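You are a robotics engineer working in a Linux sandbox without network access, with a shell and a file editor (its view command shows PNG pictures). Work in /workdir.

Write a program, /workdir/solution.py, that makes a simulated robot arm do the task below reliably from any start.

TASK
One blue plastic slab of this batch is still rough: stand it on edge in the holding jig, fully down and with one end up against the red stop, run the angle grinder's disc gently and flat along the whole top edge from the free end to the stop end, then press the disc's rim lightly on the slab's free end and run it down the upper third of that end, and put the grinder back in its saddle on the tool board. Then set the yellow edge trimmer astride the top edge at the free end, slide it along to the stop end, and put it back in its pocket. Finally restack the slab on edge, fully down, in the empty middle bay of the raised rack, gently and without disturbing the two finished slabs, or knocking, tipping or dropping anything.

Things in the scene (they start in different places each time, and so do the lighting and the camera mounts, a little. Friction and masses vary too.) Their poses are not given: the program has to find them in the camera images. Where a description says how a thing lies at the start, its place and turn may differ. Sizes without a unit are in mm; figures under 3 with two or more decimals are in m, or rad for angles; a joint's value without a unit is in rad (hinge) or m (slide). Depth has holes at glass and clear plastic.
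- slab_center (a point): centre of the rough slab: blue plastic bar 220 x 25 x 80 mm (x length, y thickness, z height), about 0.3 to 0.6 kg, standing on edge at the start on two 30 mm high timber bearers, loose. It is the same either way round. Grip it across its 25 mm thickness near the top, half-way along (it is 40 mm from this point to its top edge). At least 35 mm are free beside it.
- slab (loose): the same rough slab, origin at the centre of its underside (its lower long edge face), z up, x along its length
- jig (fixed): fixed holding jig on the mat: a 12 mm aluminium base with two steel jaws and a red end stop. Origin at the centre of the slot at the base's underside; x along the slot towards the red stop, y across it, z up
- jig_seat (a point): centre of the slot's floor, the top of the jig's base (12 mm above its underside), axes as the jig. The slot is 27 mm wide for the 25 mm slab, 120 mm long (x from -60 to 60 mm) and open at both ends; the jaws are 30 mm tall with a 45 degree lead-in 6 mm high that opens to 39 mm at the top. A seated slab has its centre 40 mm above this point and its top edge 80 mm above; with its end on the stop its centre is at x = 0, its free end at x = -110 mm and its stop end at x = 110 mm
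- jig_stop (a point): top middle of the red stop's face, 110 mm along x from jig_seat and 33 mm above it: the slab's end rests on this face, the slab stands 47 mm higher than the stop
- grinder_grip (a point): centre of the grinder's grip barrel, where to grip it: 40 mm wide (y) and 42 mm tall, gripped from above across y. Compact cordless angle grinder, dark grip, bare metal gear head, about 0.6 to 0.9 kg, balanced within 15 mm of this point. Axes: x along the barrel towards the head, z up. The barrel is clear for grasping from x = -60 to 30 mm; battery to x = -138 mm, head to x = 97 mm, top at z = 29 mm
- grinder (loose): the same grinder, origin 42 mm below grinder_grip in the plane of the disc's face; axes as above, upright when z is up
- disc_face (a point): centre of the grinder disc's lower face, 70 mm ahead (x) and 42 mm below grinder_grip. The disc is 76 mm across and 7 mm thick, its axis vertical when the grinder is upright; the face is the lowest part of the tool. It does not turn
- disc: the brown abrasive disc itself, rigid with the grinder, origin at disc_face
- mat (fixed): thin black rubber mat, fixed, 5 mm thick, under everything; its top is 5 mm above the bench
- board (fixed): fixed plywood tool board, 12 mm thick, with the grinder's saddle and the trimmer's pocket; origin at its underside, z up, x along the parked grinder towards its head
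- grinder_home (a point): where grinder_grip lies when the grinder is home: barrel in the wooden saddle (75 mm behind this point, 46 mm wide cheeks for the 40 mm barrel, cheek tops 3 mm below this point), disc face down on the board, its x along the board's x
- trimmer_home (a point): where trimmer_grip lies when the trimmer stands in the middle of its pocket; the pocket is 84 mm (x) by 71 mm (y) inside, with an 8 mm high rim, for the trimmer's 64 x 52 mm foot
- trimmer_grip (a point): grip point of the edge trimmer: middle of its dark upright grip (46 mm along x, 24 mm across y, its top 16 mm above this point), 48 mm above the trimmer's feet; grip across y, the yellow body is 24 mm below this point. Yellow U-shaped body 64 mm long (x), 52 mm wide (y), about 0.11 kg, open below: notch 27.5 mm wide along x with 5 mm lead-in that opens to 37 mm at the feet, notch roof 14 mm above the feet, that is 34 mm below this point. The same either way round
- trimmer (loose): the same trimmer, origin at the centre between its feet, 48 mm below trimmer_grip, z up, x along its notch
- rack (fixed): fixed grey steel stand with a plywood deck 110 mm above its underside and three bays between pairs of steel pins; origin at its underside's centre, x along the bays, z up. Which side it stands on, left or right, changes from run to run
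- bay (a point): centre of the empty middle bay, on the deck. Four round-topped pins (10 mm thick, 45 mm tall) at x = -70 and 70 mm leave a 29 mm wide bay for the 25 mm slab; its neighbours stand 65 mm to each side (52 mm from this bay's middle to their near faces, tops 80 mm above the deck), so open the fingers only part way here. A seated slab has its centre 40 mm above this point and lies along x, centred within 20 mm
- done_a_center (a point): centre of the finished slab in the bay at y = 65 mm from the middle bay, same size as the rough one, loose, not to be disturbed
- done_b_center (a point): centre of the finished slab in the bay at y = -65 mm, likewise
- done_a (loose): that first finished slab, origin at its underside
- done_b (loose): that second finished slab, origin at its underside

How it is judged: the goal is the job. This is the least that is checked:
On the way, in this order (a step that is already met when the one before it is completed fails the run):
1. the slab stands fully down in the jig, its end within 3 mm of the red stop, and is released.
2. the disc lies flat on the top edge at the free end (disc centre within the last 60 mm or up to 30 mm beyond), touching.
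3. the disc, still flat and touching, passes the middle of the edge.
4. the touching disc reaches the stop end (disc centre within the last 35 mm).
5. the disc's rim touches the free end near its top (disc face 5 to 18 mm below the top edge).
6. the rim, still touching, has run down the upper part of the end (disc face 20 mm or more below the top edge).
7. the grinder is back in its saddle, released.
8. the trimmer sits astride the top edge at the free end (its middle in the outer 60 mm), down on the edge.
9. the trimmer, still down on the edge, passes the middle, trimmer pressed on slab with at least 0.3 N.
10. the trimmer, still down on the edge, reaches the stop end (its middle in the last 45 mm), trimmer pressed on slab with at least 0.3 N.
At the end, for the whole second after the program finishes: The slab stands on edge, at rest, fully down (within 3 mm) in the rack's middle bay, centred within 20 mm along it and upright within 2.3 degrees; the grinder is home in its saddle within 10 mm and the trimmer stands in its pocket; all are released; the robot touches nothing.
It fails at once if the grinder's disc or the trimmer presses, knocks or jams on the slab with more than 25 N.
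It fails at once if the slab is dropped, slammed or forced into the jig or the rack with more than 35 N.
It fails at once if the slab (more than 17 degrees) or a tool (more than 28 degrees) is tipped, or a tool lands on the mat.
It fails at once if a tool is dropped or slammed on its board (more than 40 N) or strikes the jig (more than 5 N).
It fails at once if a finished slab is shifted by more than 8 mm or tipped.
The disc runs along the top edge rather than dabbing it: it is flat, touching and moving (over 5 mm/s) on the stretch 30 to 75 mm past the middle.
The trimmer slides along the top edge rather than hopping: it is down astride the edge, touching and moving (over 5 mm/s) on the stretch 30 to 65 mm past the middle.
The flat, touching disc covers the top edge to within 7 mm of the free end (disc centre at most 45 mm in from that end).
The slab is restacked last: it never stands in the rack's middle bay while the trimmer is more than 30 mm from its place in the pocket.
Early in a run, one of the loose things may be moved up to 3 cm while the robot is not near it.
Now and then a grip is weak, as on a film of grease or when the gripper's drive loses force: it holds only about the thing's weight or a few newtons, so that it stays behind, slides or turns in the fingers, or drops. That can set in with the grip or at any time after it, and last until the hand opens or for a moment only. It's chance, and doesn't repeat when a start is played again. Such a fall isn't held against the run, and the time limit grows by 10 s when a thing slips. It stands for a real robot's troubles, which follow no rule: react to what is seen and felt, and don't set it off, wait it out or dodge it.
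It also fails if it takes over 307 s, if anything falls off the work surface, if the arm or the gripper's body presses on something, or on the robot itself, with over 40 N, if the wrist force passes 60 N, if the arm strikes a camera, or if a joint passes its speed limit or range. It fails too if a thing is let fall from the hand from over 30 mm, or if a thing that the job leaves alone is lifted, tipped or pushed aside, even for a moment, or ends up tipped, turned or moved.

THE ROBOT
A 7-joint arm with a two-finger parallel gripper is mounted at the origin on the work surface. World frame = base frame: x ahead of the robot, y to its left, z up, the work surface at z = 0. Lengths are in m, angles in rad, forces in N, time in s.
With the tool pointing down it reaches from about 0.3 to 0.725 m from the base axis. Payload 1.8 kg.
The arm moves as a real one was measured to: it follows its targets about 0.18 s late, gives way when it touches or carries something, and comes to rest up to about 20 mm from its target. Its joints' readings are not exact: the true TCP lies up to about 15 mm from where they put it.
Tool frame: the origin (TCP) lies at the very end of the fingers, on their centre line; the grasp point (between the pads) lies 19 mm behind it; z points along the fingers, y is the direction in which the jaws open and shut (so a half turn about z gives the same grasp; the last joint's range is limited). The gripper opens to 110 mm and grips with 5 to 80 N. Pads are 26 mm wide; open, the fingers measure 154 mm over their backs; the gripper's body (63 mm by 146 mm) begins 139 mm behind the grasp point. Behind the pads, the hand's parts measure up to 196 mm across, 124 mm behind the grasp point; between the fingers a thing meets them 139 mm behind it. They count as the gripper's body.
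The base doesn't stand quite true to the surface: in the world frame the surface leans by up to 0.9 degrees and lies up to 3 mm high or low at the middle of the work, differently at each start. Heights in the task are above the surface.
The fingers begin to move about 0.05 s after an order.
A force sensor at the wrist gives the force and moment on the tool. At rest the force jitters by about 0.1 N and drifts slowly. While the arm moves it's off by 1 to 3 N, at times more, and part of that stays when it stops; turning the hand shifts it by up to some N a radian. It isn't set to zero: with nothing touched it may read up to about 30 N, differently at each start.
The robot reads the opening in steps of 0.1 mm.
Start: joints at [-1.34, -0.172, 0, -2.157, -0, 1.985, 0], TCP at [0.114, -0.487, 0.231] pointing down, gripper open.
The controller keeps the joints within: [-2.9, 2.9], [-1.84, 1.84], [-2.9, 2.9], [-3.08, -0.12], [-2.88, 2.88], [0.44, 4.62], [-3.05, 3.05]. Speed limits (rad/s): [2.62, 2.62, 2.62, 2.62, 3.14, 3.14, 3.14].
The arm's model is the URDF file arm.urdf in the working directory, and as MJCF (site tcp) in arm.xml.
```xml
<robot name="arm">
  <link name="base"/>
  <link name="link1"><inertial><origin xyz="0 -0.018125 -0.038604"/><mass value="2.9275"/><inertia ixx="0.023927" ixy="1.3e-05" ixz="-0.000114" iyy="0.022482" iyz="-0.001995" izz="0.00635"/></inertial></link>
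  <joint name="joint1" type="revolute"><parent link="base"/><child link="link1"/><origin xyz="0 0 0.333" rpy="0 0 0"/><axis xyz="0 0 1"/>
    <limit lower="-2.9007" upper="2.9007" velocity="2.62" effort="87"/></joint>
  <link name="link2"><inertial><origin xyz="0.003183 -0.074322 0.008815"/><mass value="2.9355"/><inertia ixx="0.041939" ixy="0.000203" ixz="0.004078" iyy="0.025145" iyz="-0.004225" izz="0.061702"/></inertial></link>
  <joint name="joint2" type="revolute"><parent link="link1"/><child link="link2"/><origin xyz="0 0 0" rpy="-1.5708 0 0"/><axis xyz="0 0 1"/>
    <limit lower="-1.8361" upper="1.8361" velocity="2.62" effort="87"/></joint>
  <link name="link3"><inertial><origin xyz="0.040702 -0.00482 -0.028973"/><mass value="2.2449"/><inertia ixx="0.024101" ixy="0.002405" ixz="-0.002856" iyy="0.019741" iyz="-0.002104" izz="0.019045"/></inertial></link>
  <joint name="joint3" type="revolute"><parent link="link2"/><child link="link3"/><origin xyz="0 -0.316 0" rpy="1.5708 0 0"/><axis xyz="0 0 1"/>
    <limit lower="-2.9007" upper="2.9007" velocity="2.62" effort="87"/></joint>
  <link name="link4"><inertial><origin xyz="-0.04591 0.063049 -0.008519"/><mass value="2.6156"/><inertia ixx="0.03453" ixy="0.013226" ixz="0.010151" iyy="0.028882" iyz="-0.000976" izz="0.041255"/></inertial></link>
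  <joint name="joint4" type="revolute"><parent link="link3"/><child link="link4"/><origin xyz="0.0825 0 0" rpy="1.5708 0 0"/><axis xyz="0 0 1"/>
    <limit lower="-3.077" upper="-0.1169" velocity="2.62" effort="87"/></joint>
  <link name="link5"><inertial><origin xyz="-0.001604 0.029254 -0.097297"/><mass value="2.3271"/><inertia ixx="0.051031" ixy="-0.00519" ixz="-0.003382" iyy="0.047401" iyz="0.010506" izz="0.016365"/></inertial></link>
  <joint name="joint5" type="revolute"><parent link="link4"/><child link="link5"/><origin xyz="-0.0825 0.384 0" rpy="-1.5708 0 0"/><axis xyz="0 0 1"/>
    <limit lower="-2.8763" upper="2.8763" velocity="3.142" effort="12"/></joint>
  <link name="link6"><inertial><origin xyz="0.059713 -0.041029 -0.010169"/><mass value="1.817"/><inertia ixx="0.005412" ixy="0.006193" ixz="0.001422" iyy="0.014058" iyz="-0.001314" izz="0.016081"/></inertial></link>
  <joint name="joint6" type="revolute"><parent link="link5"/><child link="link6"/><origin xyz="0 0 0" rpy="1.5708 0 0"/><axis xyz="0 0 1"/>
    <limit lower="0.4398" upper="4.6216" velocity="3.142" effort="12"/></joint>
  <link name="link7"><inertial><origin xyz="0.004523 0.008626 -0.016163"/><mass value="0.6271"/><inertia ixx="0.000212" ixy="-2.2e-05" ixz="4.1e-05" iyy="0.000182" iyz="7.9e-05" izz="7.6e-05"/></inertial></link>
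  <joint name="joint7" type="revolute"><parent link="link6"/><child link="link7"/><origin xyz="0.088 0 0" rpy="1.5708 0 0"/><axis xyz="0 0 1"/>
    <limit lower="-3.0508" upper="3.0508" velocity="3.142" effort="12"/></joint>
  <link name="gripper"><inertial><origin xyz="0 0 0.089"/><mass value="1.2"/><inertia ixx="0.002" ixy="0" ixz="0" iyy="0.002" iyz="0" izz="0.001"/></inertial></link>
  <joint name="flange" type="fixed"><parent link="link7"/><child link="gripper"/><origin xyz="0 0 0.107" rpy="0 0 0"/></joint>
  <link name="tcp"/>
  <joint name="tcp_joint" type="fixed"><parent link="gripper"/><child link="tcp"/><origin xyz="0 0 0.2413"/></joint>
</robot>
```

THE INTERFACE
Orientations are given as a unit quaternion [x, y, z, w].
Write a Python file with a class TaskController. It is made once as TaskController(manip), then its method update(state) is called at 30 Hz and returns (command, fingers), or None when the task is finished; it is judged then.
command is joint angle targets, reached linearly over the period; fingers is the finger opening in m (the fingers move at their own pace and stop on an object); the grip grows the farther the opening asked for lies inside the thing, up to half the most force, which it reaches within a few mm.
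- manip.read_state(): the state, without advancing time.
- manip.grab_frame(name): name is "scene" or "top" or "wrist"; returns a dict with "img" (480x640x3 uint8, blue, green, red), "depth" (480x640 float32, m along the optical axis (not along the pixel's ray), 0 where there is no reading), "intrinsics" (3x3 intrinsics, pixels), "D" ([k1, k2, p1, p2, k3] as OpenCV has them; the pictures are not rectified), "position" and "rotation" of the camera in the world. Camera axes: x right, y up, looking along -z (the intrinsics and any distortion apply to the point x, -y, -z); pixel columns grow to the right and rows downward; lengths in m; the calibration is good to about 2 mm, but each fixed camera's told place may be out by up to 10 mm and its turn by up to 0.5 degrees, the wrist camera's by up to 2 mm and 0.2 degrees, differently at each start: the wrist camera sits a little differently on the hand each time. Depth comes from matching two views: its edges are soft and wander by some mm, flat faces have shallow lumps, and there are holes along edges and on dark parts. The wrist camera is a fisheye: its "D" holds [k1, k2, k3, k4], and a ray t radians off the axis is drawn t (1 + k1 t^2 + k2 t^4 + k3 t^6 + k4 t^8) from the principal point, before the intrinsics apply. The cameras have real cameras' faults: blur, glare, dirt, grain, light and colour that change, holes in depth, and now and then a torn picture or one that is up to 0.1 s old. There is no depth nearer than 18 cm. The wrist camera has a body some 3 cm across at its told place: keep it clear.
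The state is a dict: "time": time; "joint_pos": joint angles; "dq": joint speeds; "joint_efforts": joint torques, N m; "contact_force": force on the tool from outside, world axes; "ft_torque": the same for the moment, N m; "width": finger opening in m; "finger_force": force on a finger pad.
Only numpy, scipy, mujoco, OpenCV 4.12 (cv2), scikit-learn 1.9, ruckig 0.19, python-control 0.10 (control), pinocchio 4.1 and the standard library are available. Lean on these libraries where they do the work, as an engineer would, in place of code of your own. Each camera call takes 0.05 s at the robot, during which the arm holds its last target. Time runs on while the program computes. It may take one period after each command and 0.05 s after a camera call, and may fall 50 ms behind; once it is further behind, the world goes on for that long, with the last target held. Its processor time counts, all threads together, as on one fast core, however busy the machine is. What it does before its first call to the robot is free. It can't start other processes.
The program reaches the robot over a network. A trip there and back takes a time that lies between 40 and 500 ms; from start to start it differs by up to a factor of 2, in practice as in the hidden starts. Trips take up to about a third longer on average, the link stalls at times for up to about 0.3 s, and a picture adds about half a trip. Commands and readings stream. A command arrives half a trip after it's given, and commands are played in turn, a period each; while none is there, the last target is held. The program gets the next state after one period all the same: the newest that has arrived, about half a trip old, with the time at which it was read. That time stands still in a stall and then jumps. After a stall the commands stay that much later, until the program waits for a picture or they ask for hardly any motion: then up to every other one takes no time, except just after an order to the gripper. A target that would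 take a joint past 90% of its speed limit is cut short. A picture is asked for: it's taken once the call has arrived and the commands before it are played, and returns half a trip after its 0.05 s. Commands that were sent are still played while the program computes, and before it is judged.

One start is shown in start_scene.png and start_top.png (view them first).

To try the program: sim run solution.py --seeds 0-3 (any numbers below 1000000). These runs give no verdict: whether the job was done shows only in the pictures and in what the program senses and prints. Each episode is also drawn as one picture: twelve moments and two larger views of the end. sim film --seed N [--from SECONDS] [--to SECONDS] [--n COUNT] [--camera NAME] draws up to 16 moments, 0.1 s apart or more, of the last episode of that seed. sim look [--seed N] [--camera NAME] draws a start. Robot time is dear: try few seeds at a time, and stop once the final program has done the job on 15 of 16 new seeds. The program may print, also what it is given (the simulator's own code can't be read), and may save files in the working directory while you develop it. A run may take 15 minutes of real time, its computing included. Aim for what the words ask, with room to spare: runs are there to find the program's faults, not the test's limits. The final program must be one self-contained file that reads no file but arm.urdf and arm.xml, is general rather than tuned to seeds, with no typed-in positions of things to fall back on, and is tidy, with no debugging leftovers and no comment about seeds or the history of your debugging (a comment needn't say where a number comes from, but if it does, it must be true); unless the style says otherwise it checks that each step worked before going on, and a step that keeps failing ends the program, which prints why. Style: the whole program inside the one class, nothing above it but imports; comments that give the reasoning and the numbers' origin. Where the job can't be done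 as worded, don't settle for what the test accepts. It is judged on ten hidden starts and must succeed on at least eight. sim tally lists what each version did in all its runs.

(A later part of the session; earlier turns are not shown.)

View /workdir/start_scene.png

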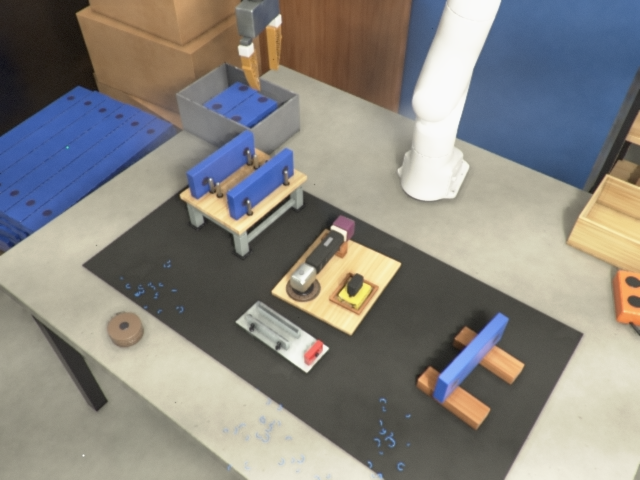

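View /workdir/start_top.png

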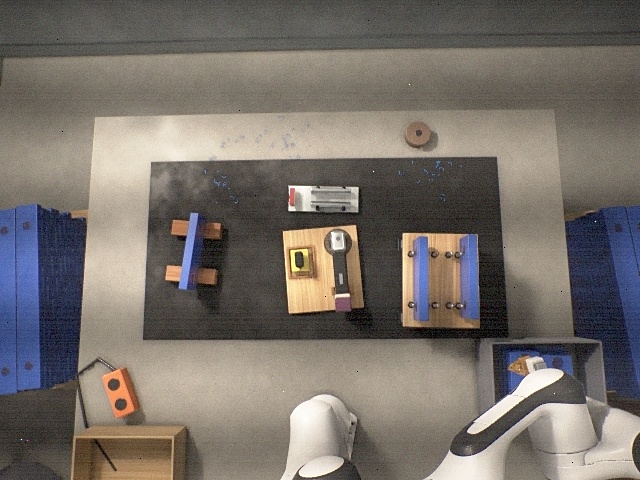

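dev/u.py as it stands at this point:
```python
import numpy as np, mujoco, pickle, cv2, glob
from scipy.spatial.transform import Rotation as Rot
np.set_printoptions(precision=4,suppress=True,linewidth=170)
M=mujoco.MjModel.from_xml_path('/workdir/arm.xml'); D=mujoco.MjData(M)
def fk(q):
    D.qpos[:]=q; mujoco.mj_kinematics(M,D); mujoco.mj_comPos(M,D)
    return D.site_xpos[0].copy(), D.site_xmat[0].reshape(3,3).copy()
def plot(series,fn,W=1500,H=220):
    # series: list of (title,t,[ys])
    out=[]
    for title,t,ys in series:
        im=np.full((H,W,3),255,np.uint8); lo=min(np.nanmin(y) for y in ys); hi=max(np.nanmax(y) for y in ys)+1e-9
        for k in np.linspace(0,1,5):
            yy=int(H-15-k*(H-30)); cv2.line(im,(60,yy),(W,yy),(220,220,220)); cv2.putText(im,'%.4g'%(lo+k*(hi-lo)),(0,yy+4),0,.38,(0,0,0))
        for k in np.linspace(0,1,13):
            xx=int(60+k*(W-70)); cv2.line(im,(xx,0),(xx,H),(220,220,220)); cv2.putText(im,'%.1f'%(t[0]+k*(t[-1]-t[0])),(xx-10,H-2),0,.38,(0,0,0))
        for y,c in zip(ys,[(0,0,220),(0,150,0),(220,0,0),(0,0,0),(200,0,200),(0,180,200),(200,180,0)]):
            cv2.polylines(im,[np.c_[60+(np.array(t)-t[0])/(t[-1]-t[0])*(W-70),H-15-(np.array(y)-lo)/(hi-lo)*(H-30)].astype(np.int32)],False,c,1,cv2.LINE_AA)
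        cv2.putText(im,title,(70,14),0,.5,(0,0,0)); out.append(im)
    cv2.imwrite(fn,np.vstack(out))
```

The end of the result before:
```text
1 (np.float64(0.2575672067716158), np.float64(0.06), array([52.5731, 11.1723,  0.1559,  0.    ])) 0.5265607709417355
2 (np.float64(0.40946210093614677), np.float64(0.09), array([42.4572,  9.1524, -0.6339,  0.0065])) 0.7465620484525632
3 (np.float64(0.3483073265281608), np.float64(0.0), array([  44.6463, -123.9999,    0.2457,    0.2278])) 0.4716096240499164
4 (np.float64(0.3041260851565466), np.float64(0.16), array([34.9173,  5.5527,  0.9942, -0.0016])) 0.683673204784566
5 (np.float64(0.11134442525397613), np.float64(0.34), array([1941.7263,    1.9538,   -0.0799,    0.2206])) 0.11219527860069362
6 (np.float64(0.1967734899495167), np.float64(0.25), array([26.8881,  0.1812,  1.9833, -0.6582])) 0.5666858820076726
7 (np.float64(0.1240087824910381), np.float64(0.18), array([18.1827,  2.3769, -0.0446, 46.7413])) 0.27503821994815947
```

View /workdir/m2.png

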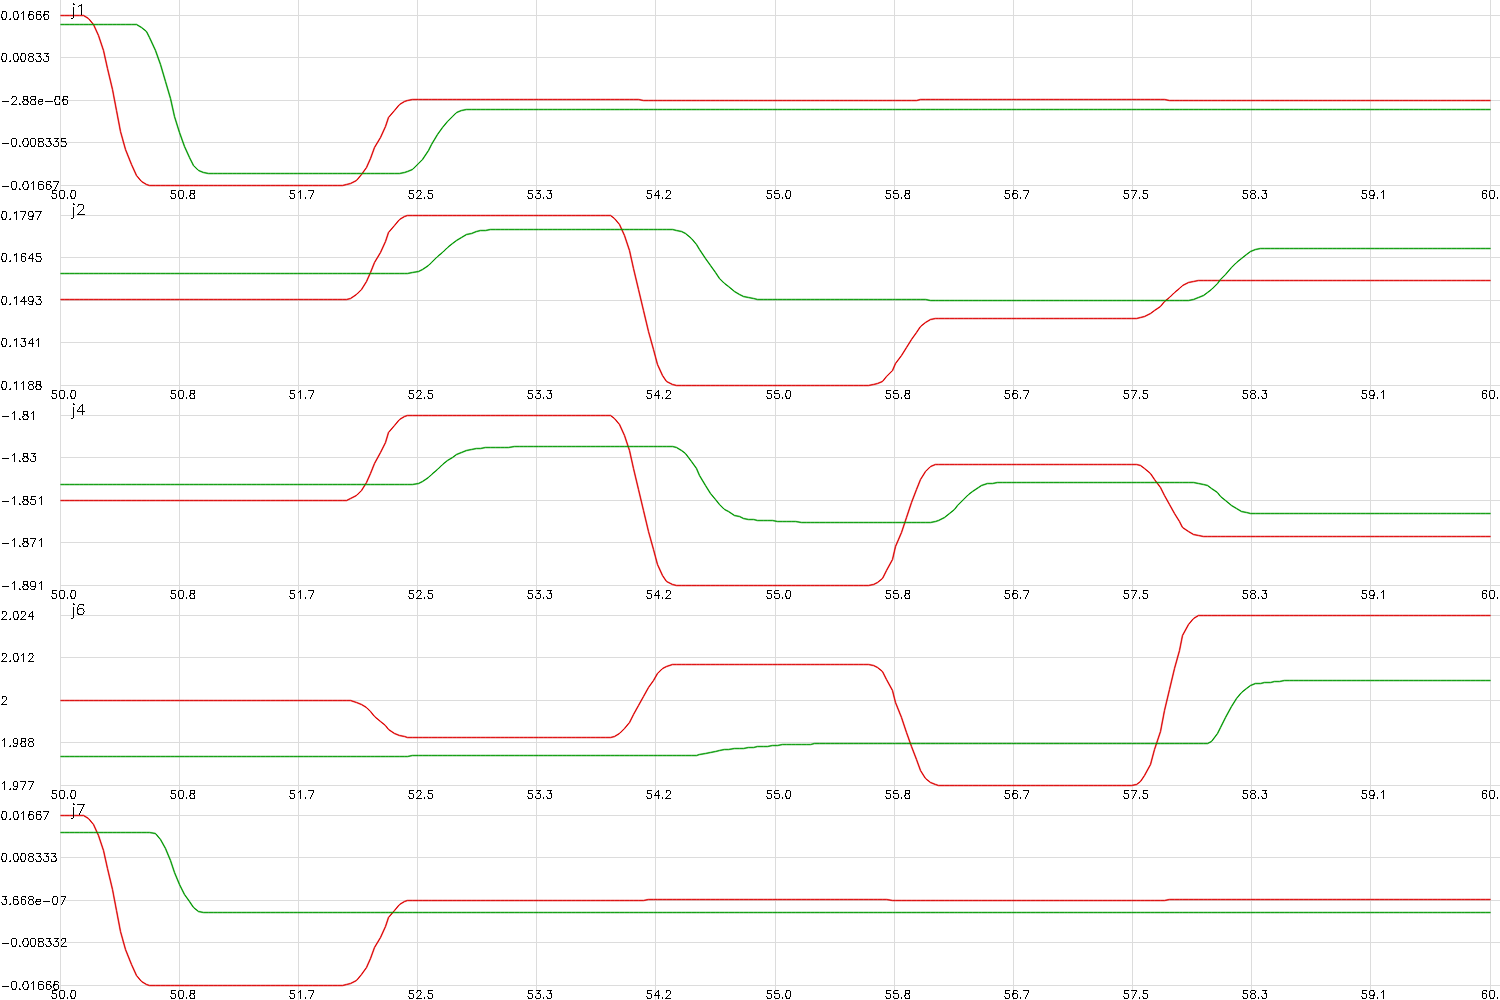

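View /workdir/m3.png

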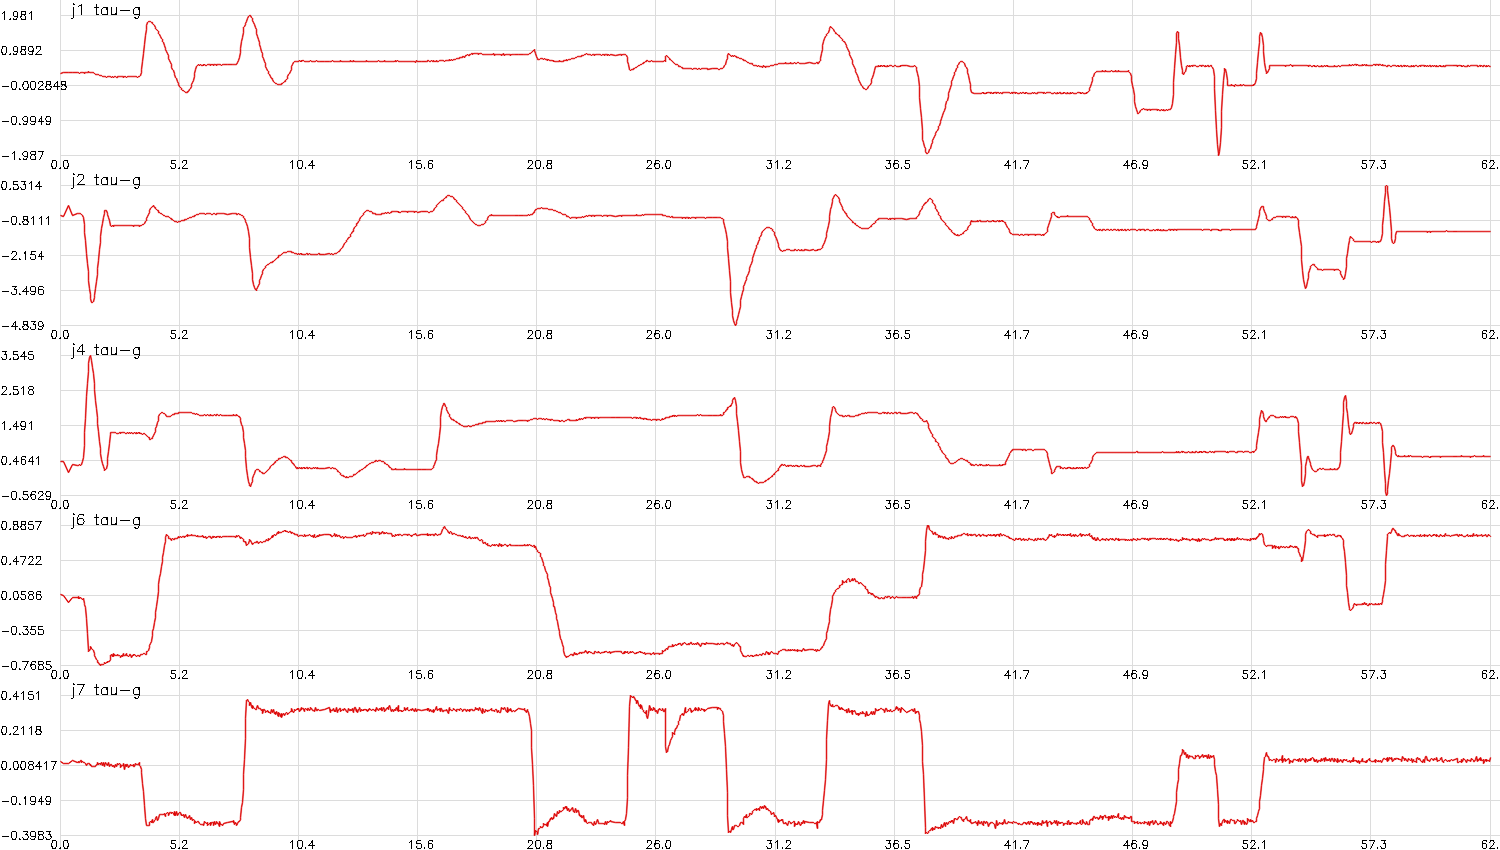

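```bash
cd /workdir; cat > dev/a3.py <<'E'
from u import *
log,fr=pickle.load(open(glob.glob('data/p1*')[0],'rb'))
t=np.array([l[0]['time'] for l in log]); q=np.array([l[0]['joint_pos'] for l in log]); c=np.array([l[1] for l in log]); dq=np.array([l[0]['dq'] for l in log]); tau=np.array([l[0]['joint_efforts'] for l in log])
for off in (0,.1,.2,.2413,.3):
  G=[];Js=[]
  for a in q:
    D.qpos[:]=a; D.qvel[:]=0; mujoco.mj_forward(M,D); G.append(D.qfrc_bias.copy())
    J=np.zeros((6,7)); mujoco.mj_jac(M,D,J[:3],J[3:],D.site_xpos[0]-off*D.site_xmat[0].reshape(3,3)[:,2],8); Js.append(J)
  G=np.array(G); r=tau-G; Js=np.array(Js)
  res=[]
  for d in np.arange(0.05,.25,.01):
    e=np.array([np.interp(t-d,t,c[:,j]) for j in range(7)]).T-q
    cols=[]
    for v in (e,-dq):
        for j in range(7): cols.append(v*np.eye(7)[j])
        for sl in (slice(0,3),slice(3,6)): cols.append(np.einsum('nij,nik,nk->nj',Js[:,sl],Js[:,sl],v))
    for j in range(7): cols.append(np.ones_like(e)*np.eye(7)[j])
    cols.append(G)
    k=(t>1)
    A=np.array([x[k].ravel() for x in cols]).T; x=np.linalg.lstsq(A,r[k].ravel(),rcond=None)[0]
    res.append((np.std(A@x-r[k].ravel()),d,x))
  b=min(res,key=lambda b:b[0]); print(off,b[0],b[1]); print(b[2][:9],b[2][9:18],b[2][18:],sep='\n')
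E
python dev/a3.py
```

```text
0 0.18066489177925832 0.15000000000000002
[ 40.6739  50.2217  63.5196  26.0493 332.589   26.7721  17.8004 189.6313  -0.9869]
[  6.3026   8.7652 -45.4298   6.2856  -7.6347   3.8586   2.8497  21.1262  -0.1664]
[ 0.1404 -0.2313  0.2037  0.3577  0.0016  0.0288 -0.0164  0.0019]
0.1 0.13891771330617164 0.16000000000000003
[ 37.4061  45.7423  61.5373  23.6685 443.2078  27.9839  14.2271 270.5817   4.2348]
[  5.4849   8.2583 -32.4718   5.8158  -6.5487   3.6582   2.1048  29.0095   0.6909]
[ 0.1168 -0.0968  0.1547  0.2519  0.0113  0.0135 -0.0107  0.0004]
0.2 0.10294394696649897 0.18000000000000005
[ 36.5576  35.1216  58.5912  23.8707 769.9042  27.2203   9.5492 359.0755  10.8737]
[  4.5898   6.7828 -26.2796   5.3394  -4.5766   2.6545   1.1759  33.1164   1.5512]
[ 0.08    0.1207  0.1029  0.0894  0.0337 -0.0135 -0.0033  0.0005]
0.2413 0.09970913537830307 0.18000000000000005
[ 36.7304  28.8493  57.4631  25.264  875.1215  26.1046   8.2055 374.2912  12.5566]
[  4.5799   6.1511 -24.2436   5.3274  -3.3232   2.2483   0.9893  34.6955   1.7895]
[ 0.0728  0.1656  0.0923  0.0611  0.0467 -0.015  -0.0015  0.0008]
0.3 0.11534983995000668 0.18000000000000005
[  37.5895   19.8917   56.5165   28.4958 1071.999    23.7903    7.5728  374.9507   13.3471]
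[  4.6063   5.1006 -25.4918   5.3859  -1.1741   1.554    0.904   34.9204   1.8988]
[ 0.0707  0.2076  0.0916  0.0388  0.0662 -0.0152 -0.0006  0.0019]
```

```bash
cd /workdir; cat >> dev/u.py <<'E'
_R={}
def rays(f):
    K=np.array(f['intrinsics']); Dd=np.array(f['D']); key=K.tobytes()
    if key not in _R:
        u,v=np.meshgrid(np.arange(640.),np.arange(480.))
        if len(Dd)==4:
            x=(u-K[0,2])/K[0,0]; y=(v-K[1,2])/K[1,1]; r=np.hypot(x,y)+1e-9
            t=np.linspace(0,1.5,500); th=np.interp(r,t*(1+Dd[0]*t**2+Dd[1]*t**4+Dd[2]*t**6+Dd[3]*t**8),t)
            x,y=x*np.tan(th)/r,y*np.tan(th)/r
        else:
            p=cv2.undistortPoints(np.c_[u.ravel(),v.ravel()][:,None],K,Dd).reshape(480,640,2); x,y=p[...,0],p[...,1]
        _R[key]=np.dstack([x,-y,-np.ones_like(x)])
    return _R[key]
def cloud(f):
    return (rays(f)*f['depth'][...,None])@Rot.from_quat(f['rotation']).as_matrix().T+f['position']
def proj(f,P):
    K=np.array(f['intrinsics']); Dd=np.array(f['D'],float)
    c=(P-f['position'])@Rot.from_quat(f['rotation']).as_matrix()*[1,-1,-1]
    if len(Dd)==4:
        r=np.hypot(c[...,0],c[...,1])+1e-9; t=np.arctan2(r,c[...,2]); d=t*(1+Dd[0]*t**2+Dd[1]*t**4+Dd[2]*t**6+Dd[3]*t**8)/r
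        return np.stack([K[0,0]*c[...,0]*d+K[0,2],K[1,1]*c[...,1]*d+K[1,2]],-1)
    return cv2.projectPoints(c.reshape(-1,3),np.zeros(3),np.zeros(3),K,Dd)[0].reshape(P.shape[:-1]+(2,))
def ortho(f,c,half,z,res=.0005,yaw=0):
    g=np.arange(-half,half,res); X,Y=np.meshgrid(g,-g); R=Rot.from_euler('z',yaw).as_matrix()
    P=np.dstack([X,Y,0*X])@R.T+[c[0],c[1],z]; uv=proj(f,P).astype(np.float32)
    return cv2.remap(f['img'],uv[...,0],uv[...,1],cv2.INTER_CUBIC)
def hmap(f,c,half,lo,hi,res=.0005,yaw=0,r=2):
    P=cloud(f)[f['depth']>0]; P=(P-[c[0],c[1],0])@Rot.from_euler('z',yaw).as_matrix(); n=len(np.arange(-half,half,res))
    P=P[(abs(P[:,0])<half)&(abs(P[:,1])<half)&(P[:,2]<hi+.01)]; P=P[np.argsort(P[:,2])]
    im=np.zeros((n,n,3),np.uint8); col=cv2.applyColorMap(np.clip((P[:,2]-lo)/(hi-lo)*255,0,255).astype(np.uint8)[:,None],cv2.COLORMAP_TURBO)[:,0]
    for p,k in zip(P,col): cv2.circle(im,(int((p[0]+half)/res),int((half-p[1])/res)),r,k.tolist(),-1)
    return im
E
cat > dev/a4.py <<'E'
from u import *
log,fr=pickle.load(open(glob.glob('data/p1*')[0],'rb'))
W=[f for f in fr if f['name']=='wrist']
def plane(f):
    P=cloud(f)[f['depth']>0]; P=P[(abs(P[:,0]-.5)<.25)&(abs(P[:,1])<.5)&(abs(P[:,2])<.03)]; k=np.ones(len(P),bool)
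    for s in (.01,.006,.004,.003,.003):
        A=np.c_[P[:,:2]-[.5,0],np.ones(len(P))]; x=np.linalg.lstsq(A[k],P[k,2],rcond=None)[0]; r=P[:,2]-A@x; k=abs(r)<s
    return np.degrees(x[:2]),x[2]*1e3,r[k].std()*1e3
for f in fr: print(f['name'],np.round(f['position'],3),*plane(f))
cv2.imwrite('m.png',np.vstack([np.hstack([ortho(f,c,.15,z),hmap(f,c,.15,0,h)]) for f,c,z,h in [(W[3],(.46,.06),.03,.1),(W[5],(.69,.12),.02,.06),(W[8],(.47,.38),.16,.22)]]))
E
python dev/a4.py
```

View /workdir/m.png

```text
top [ 0.351 -0.007  1.346] [-0.8789  0.3812] 5.116168508056009 1.6631266026083893
top [ 0.351 -0.007  1.346] [-0.8595  0.3921] 5.188454071928452 1.6723844123774094
scene [1.203 0.5   1.118] [-0.7887  0.1569] -2.954975230381914 1.5922036778296889
wrist [ 0.111 -0.57   0.448] [-1.5718 -1.3574] -7.1667046990474015 0.8543520198060527
wrist [ 0.497 -0.351  0.545] [-0.6329 -1.6926] 0.2755427245732931 1.0058008994963825
top [ 0.351 -0.007  1.346] [-0.8828  0.3603] 5.160835058876529 1.6673845828558218
wrist [ 0.506 -0.024  0.466] [ 0.3468 -1.1078] 10.583172963753885 0.9223785940173421
top [ 0.351 -0.007  1.346] [-0.8604  0.3645] 5.119026146757263 1.6497652741759907
wrist [ 0.481 -0.024  0.369] [ 0.3428 -0.9513] 11.059994278438467 0.8386161817271591
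top [ 0.351 -0.007  1.346] [-0.82    0.3671] 5.039251360476637 1.6682321579507462
wrist [ 0.626 -0.024  0.347] [ 0.3852 -1.0882] 9.354454145374676 0.7923810591678091
top [ 0.351 -0.007  1.346] [-0.9001  0.3559] 5.137784944179006 1.6624656246375775
wrist [0.621 0.079 0.347] [ 0.404  -1.2053] 8.73201986768654 0.8222867369448003
top [ 0.351 -0.007  1.346] [-0.8545  0.3569] 5.06439851306494 1.656452001540226
wrist [ 0.575 -0.081  0.346] [ 0.4614 -1.1603] 8.693542855461123 0.8313747646611414
top [ 0.351 -0.007  1.346] [-0.8987  0.3444] 4.910134770202426 1.657831180925849
wrist [ 0.508 -0.024  0.548] [ 0.356  -1.1492] 10.404278298596646 1.0004690840299009
top [ 0.351 -0.007  1.346] [-0.9086  0.3352] 4.867603054899726 1.662633538130275
wrist [0.5   0.305 0.546] [ 0.9182 -0.3003] 13.610537146786982 0.9989229186624621
top [ 0.351 -0.007  1.346] [-0.9144  0.3696] 5.1221306944129035 1.656682027821222
wrist [ 0.681 -0.025  0.407] [ 0.4042 -1.2511] 8.582842368621625 0.8346574375643504
wrist [ 0.681 -0.025  0.407] [ 0.3997 -1.2506] 8.578022570137076 0.8329010300115606
```

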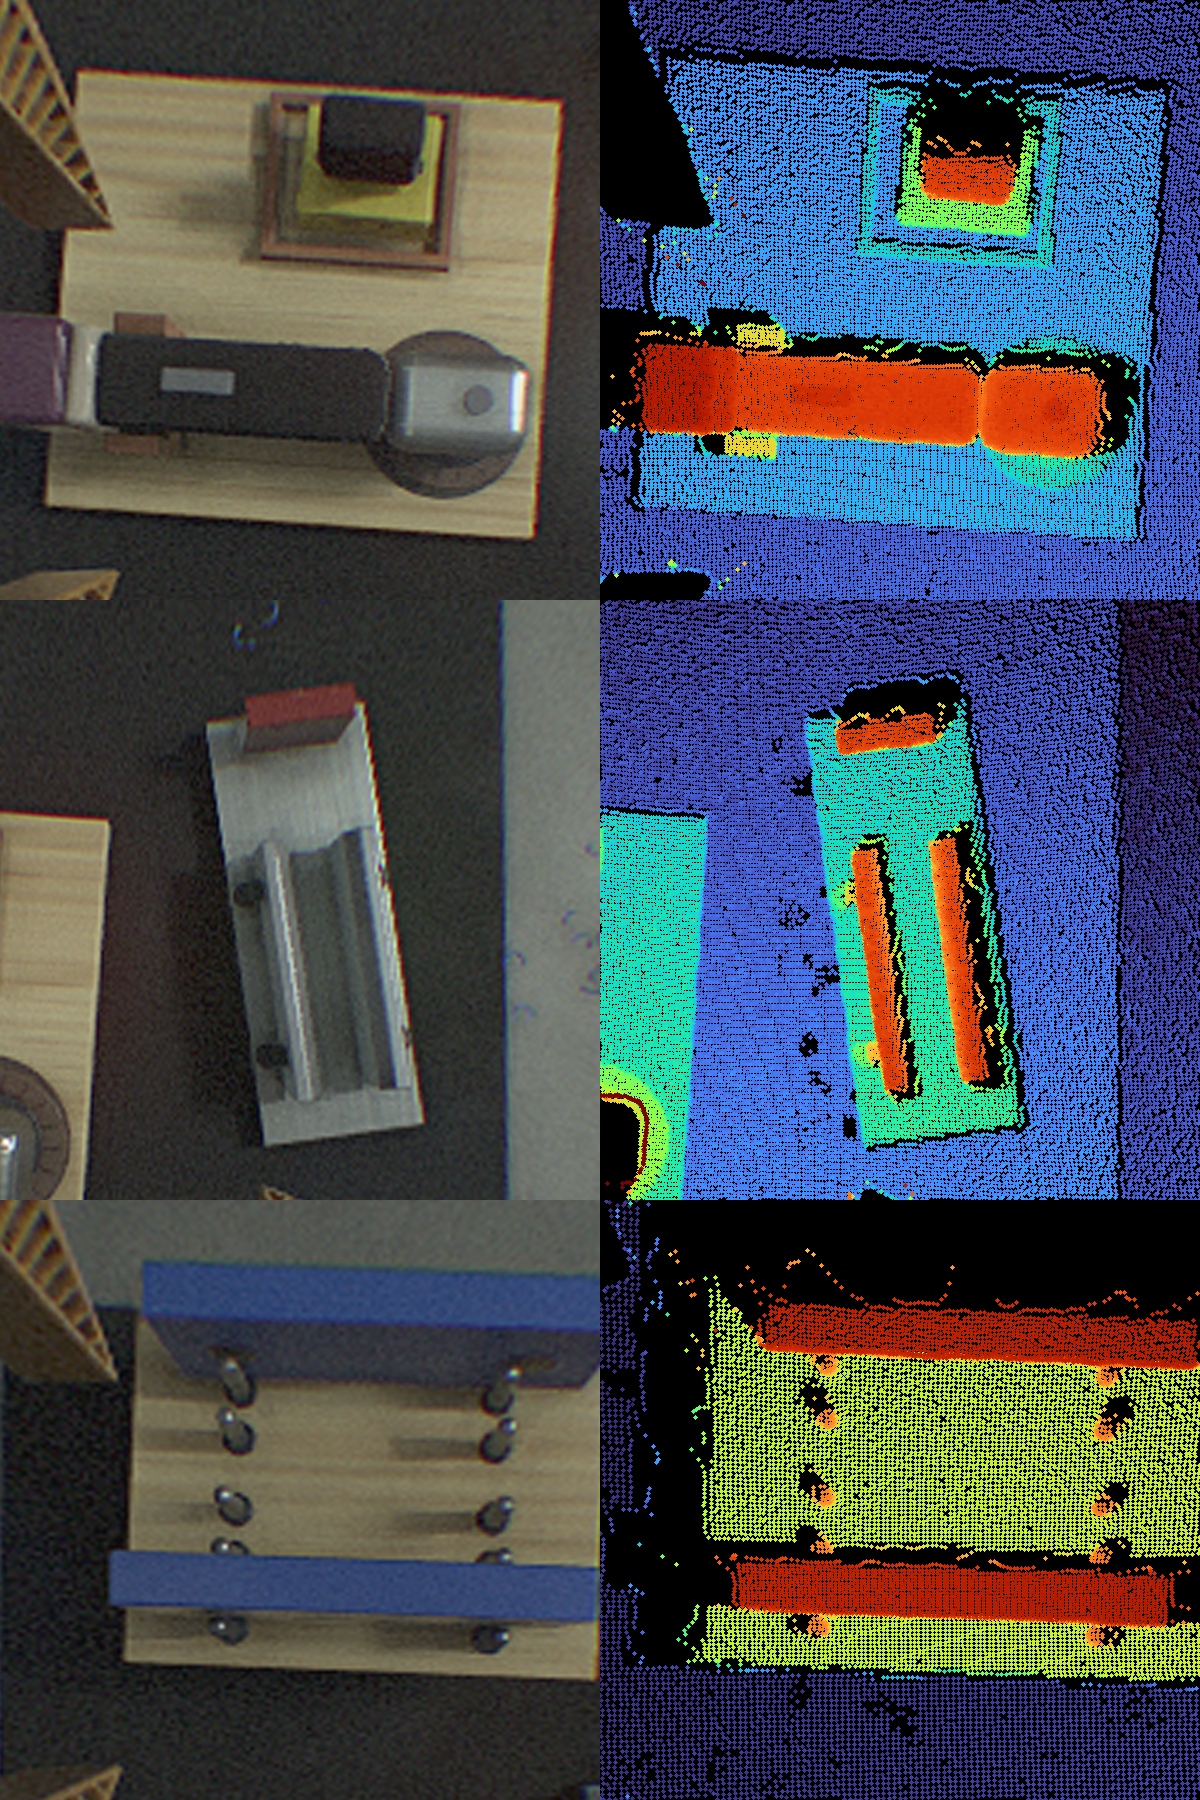

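```bash
cd /workdir; cat > dev/a5.py <<'E'
from u import *
from scipy.signal import savgol_filter as sg
log,fr=pickle.load(open(glob.glob('data/p1*')[0],'rb'))
t0=np.array([l[0]['time'] for l in log]); t=np.arange(1,t0[-1],1/30)
I=lambda k:np.array([np.interp(t,t0,x) for x in np.array([l[0][k] for l in log]).T]).T
q=I('joint_pos'); dq=I('dq'); tau=I('joint_efforts'); ddq=sg(dq,7,2,deriv=1,delta=1/30,axis=0)
G=[];Jz=[];G0=[]
for a,b,c in zip(q,dq,ddq):
    D.qpos[:]=a; D.qvel[:]=b; D.qacc[:]=c; mujoco.mj_inverse(M,D); G.append(D.qfrc_inverse.copy()); G0.append(D.qfrc_bias.copy())
r=tau-np.array(G); G0=np.array(G0)
im=np.full((800,1500,3),255,np.uint8)
for n,j in enumerate((0,1,3,5,6)):
    k=abs(dq[:,j])>.02; A=np.c_[np.sign(dq[k,j]),dq[k,j],np.ones(k.sum()),G0[k,j],np.sign(dq[k,j])*abs(G0[k,j])]
    for cols in ([0,1,2],[0,1,2,3,4]):
        x=np.linalg.lstsq(A[:,cols],r[k,j],rcond=None)[0]; print(j+1,x,np.std(A[:,cols]@x-r[k,j]))
    ox,oy=250+500*(n%3),200+400*(n//3); cv2.line(im,(ox-240,oy),(ox+240,oy),0); cv2.line(im,(ox,oy-190),(ox,oy+190),0)
    for a,b in zip(dq[:,j],r[:,j]): cv2.circle(im,(int(ox+np.clip(a*500,-240,240)),int(oy-b*70)),1,(0,0,255))
cv2.imwrite('m.png',im)
E
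python dev/a5.py
```

View /workdir/m.png

```text
1 [ 0.8087 -0.4561  0.1018] 0.05556673206204921
1 [ 0.8234 -0.6159  0.1022 -0.0901  0.4527] 0.051594746180373
2 [ 0.9333  0.0969 -1.5186] 0.1562668088923282
2 [ 0.6268 -0.0639 -0.9394  0.0208  0.0126] 0.08204521479881557
4 [ 0.779  -0.2529  0.9649] 0.07215558823180722
4 [ 0.214  -0.2402 -1.1634  0.0862  0.0235] 0.04427890985467931
6 [0.6851 0.0974 0.0762] 0.03048912609529456
6 [-0.5297  0.2009  0.9394 -0.3246  0.4562] 0.022919470515268898
7 [ 0.325  -0.0272  0.0077] 0.022626654807173723
7 [ 0.3173 -0.0283  0.0122 -9.2013 11.5485] 0.020656650409659406
```

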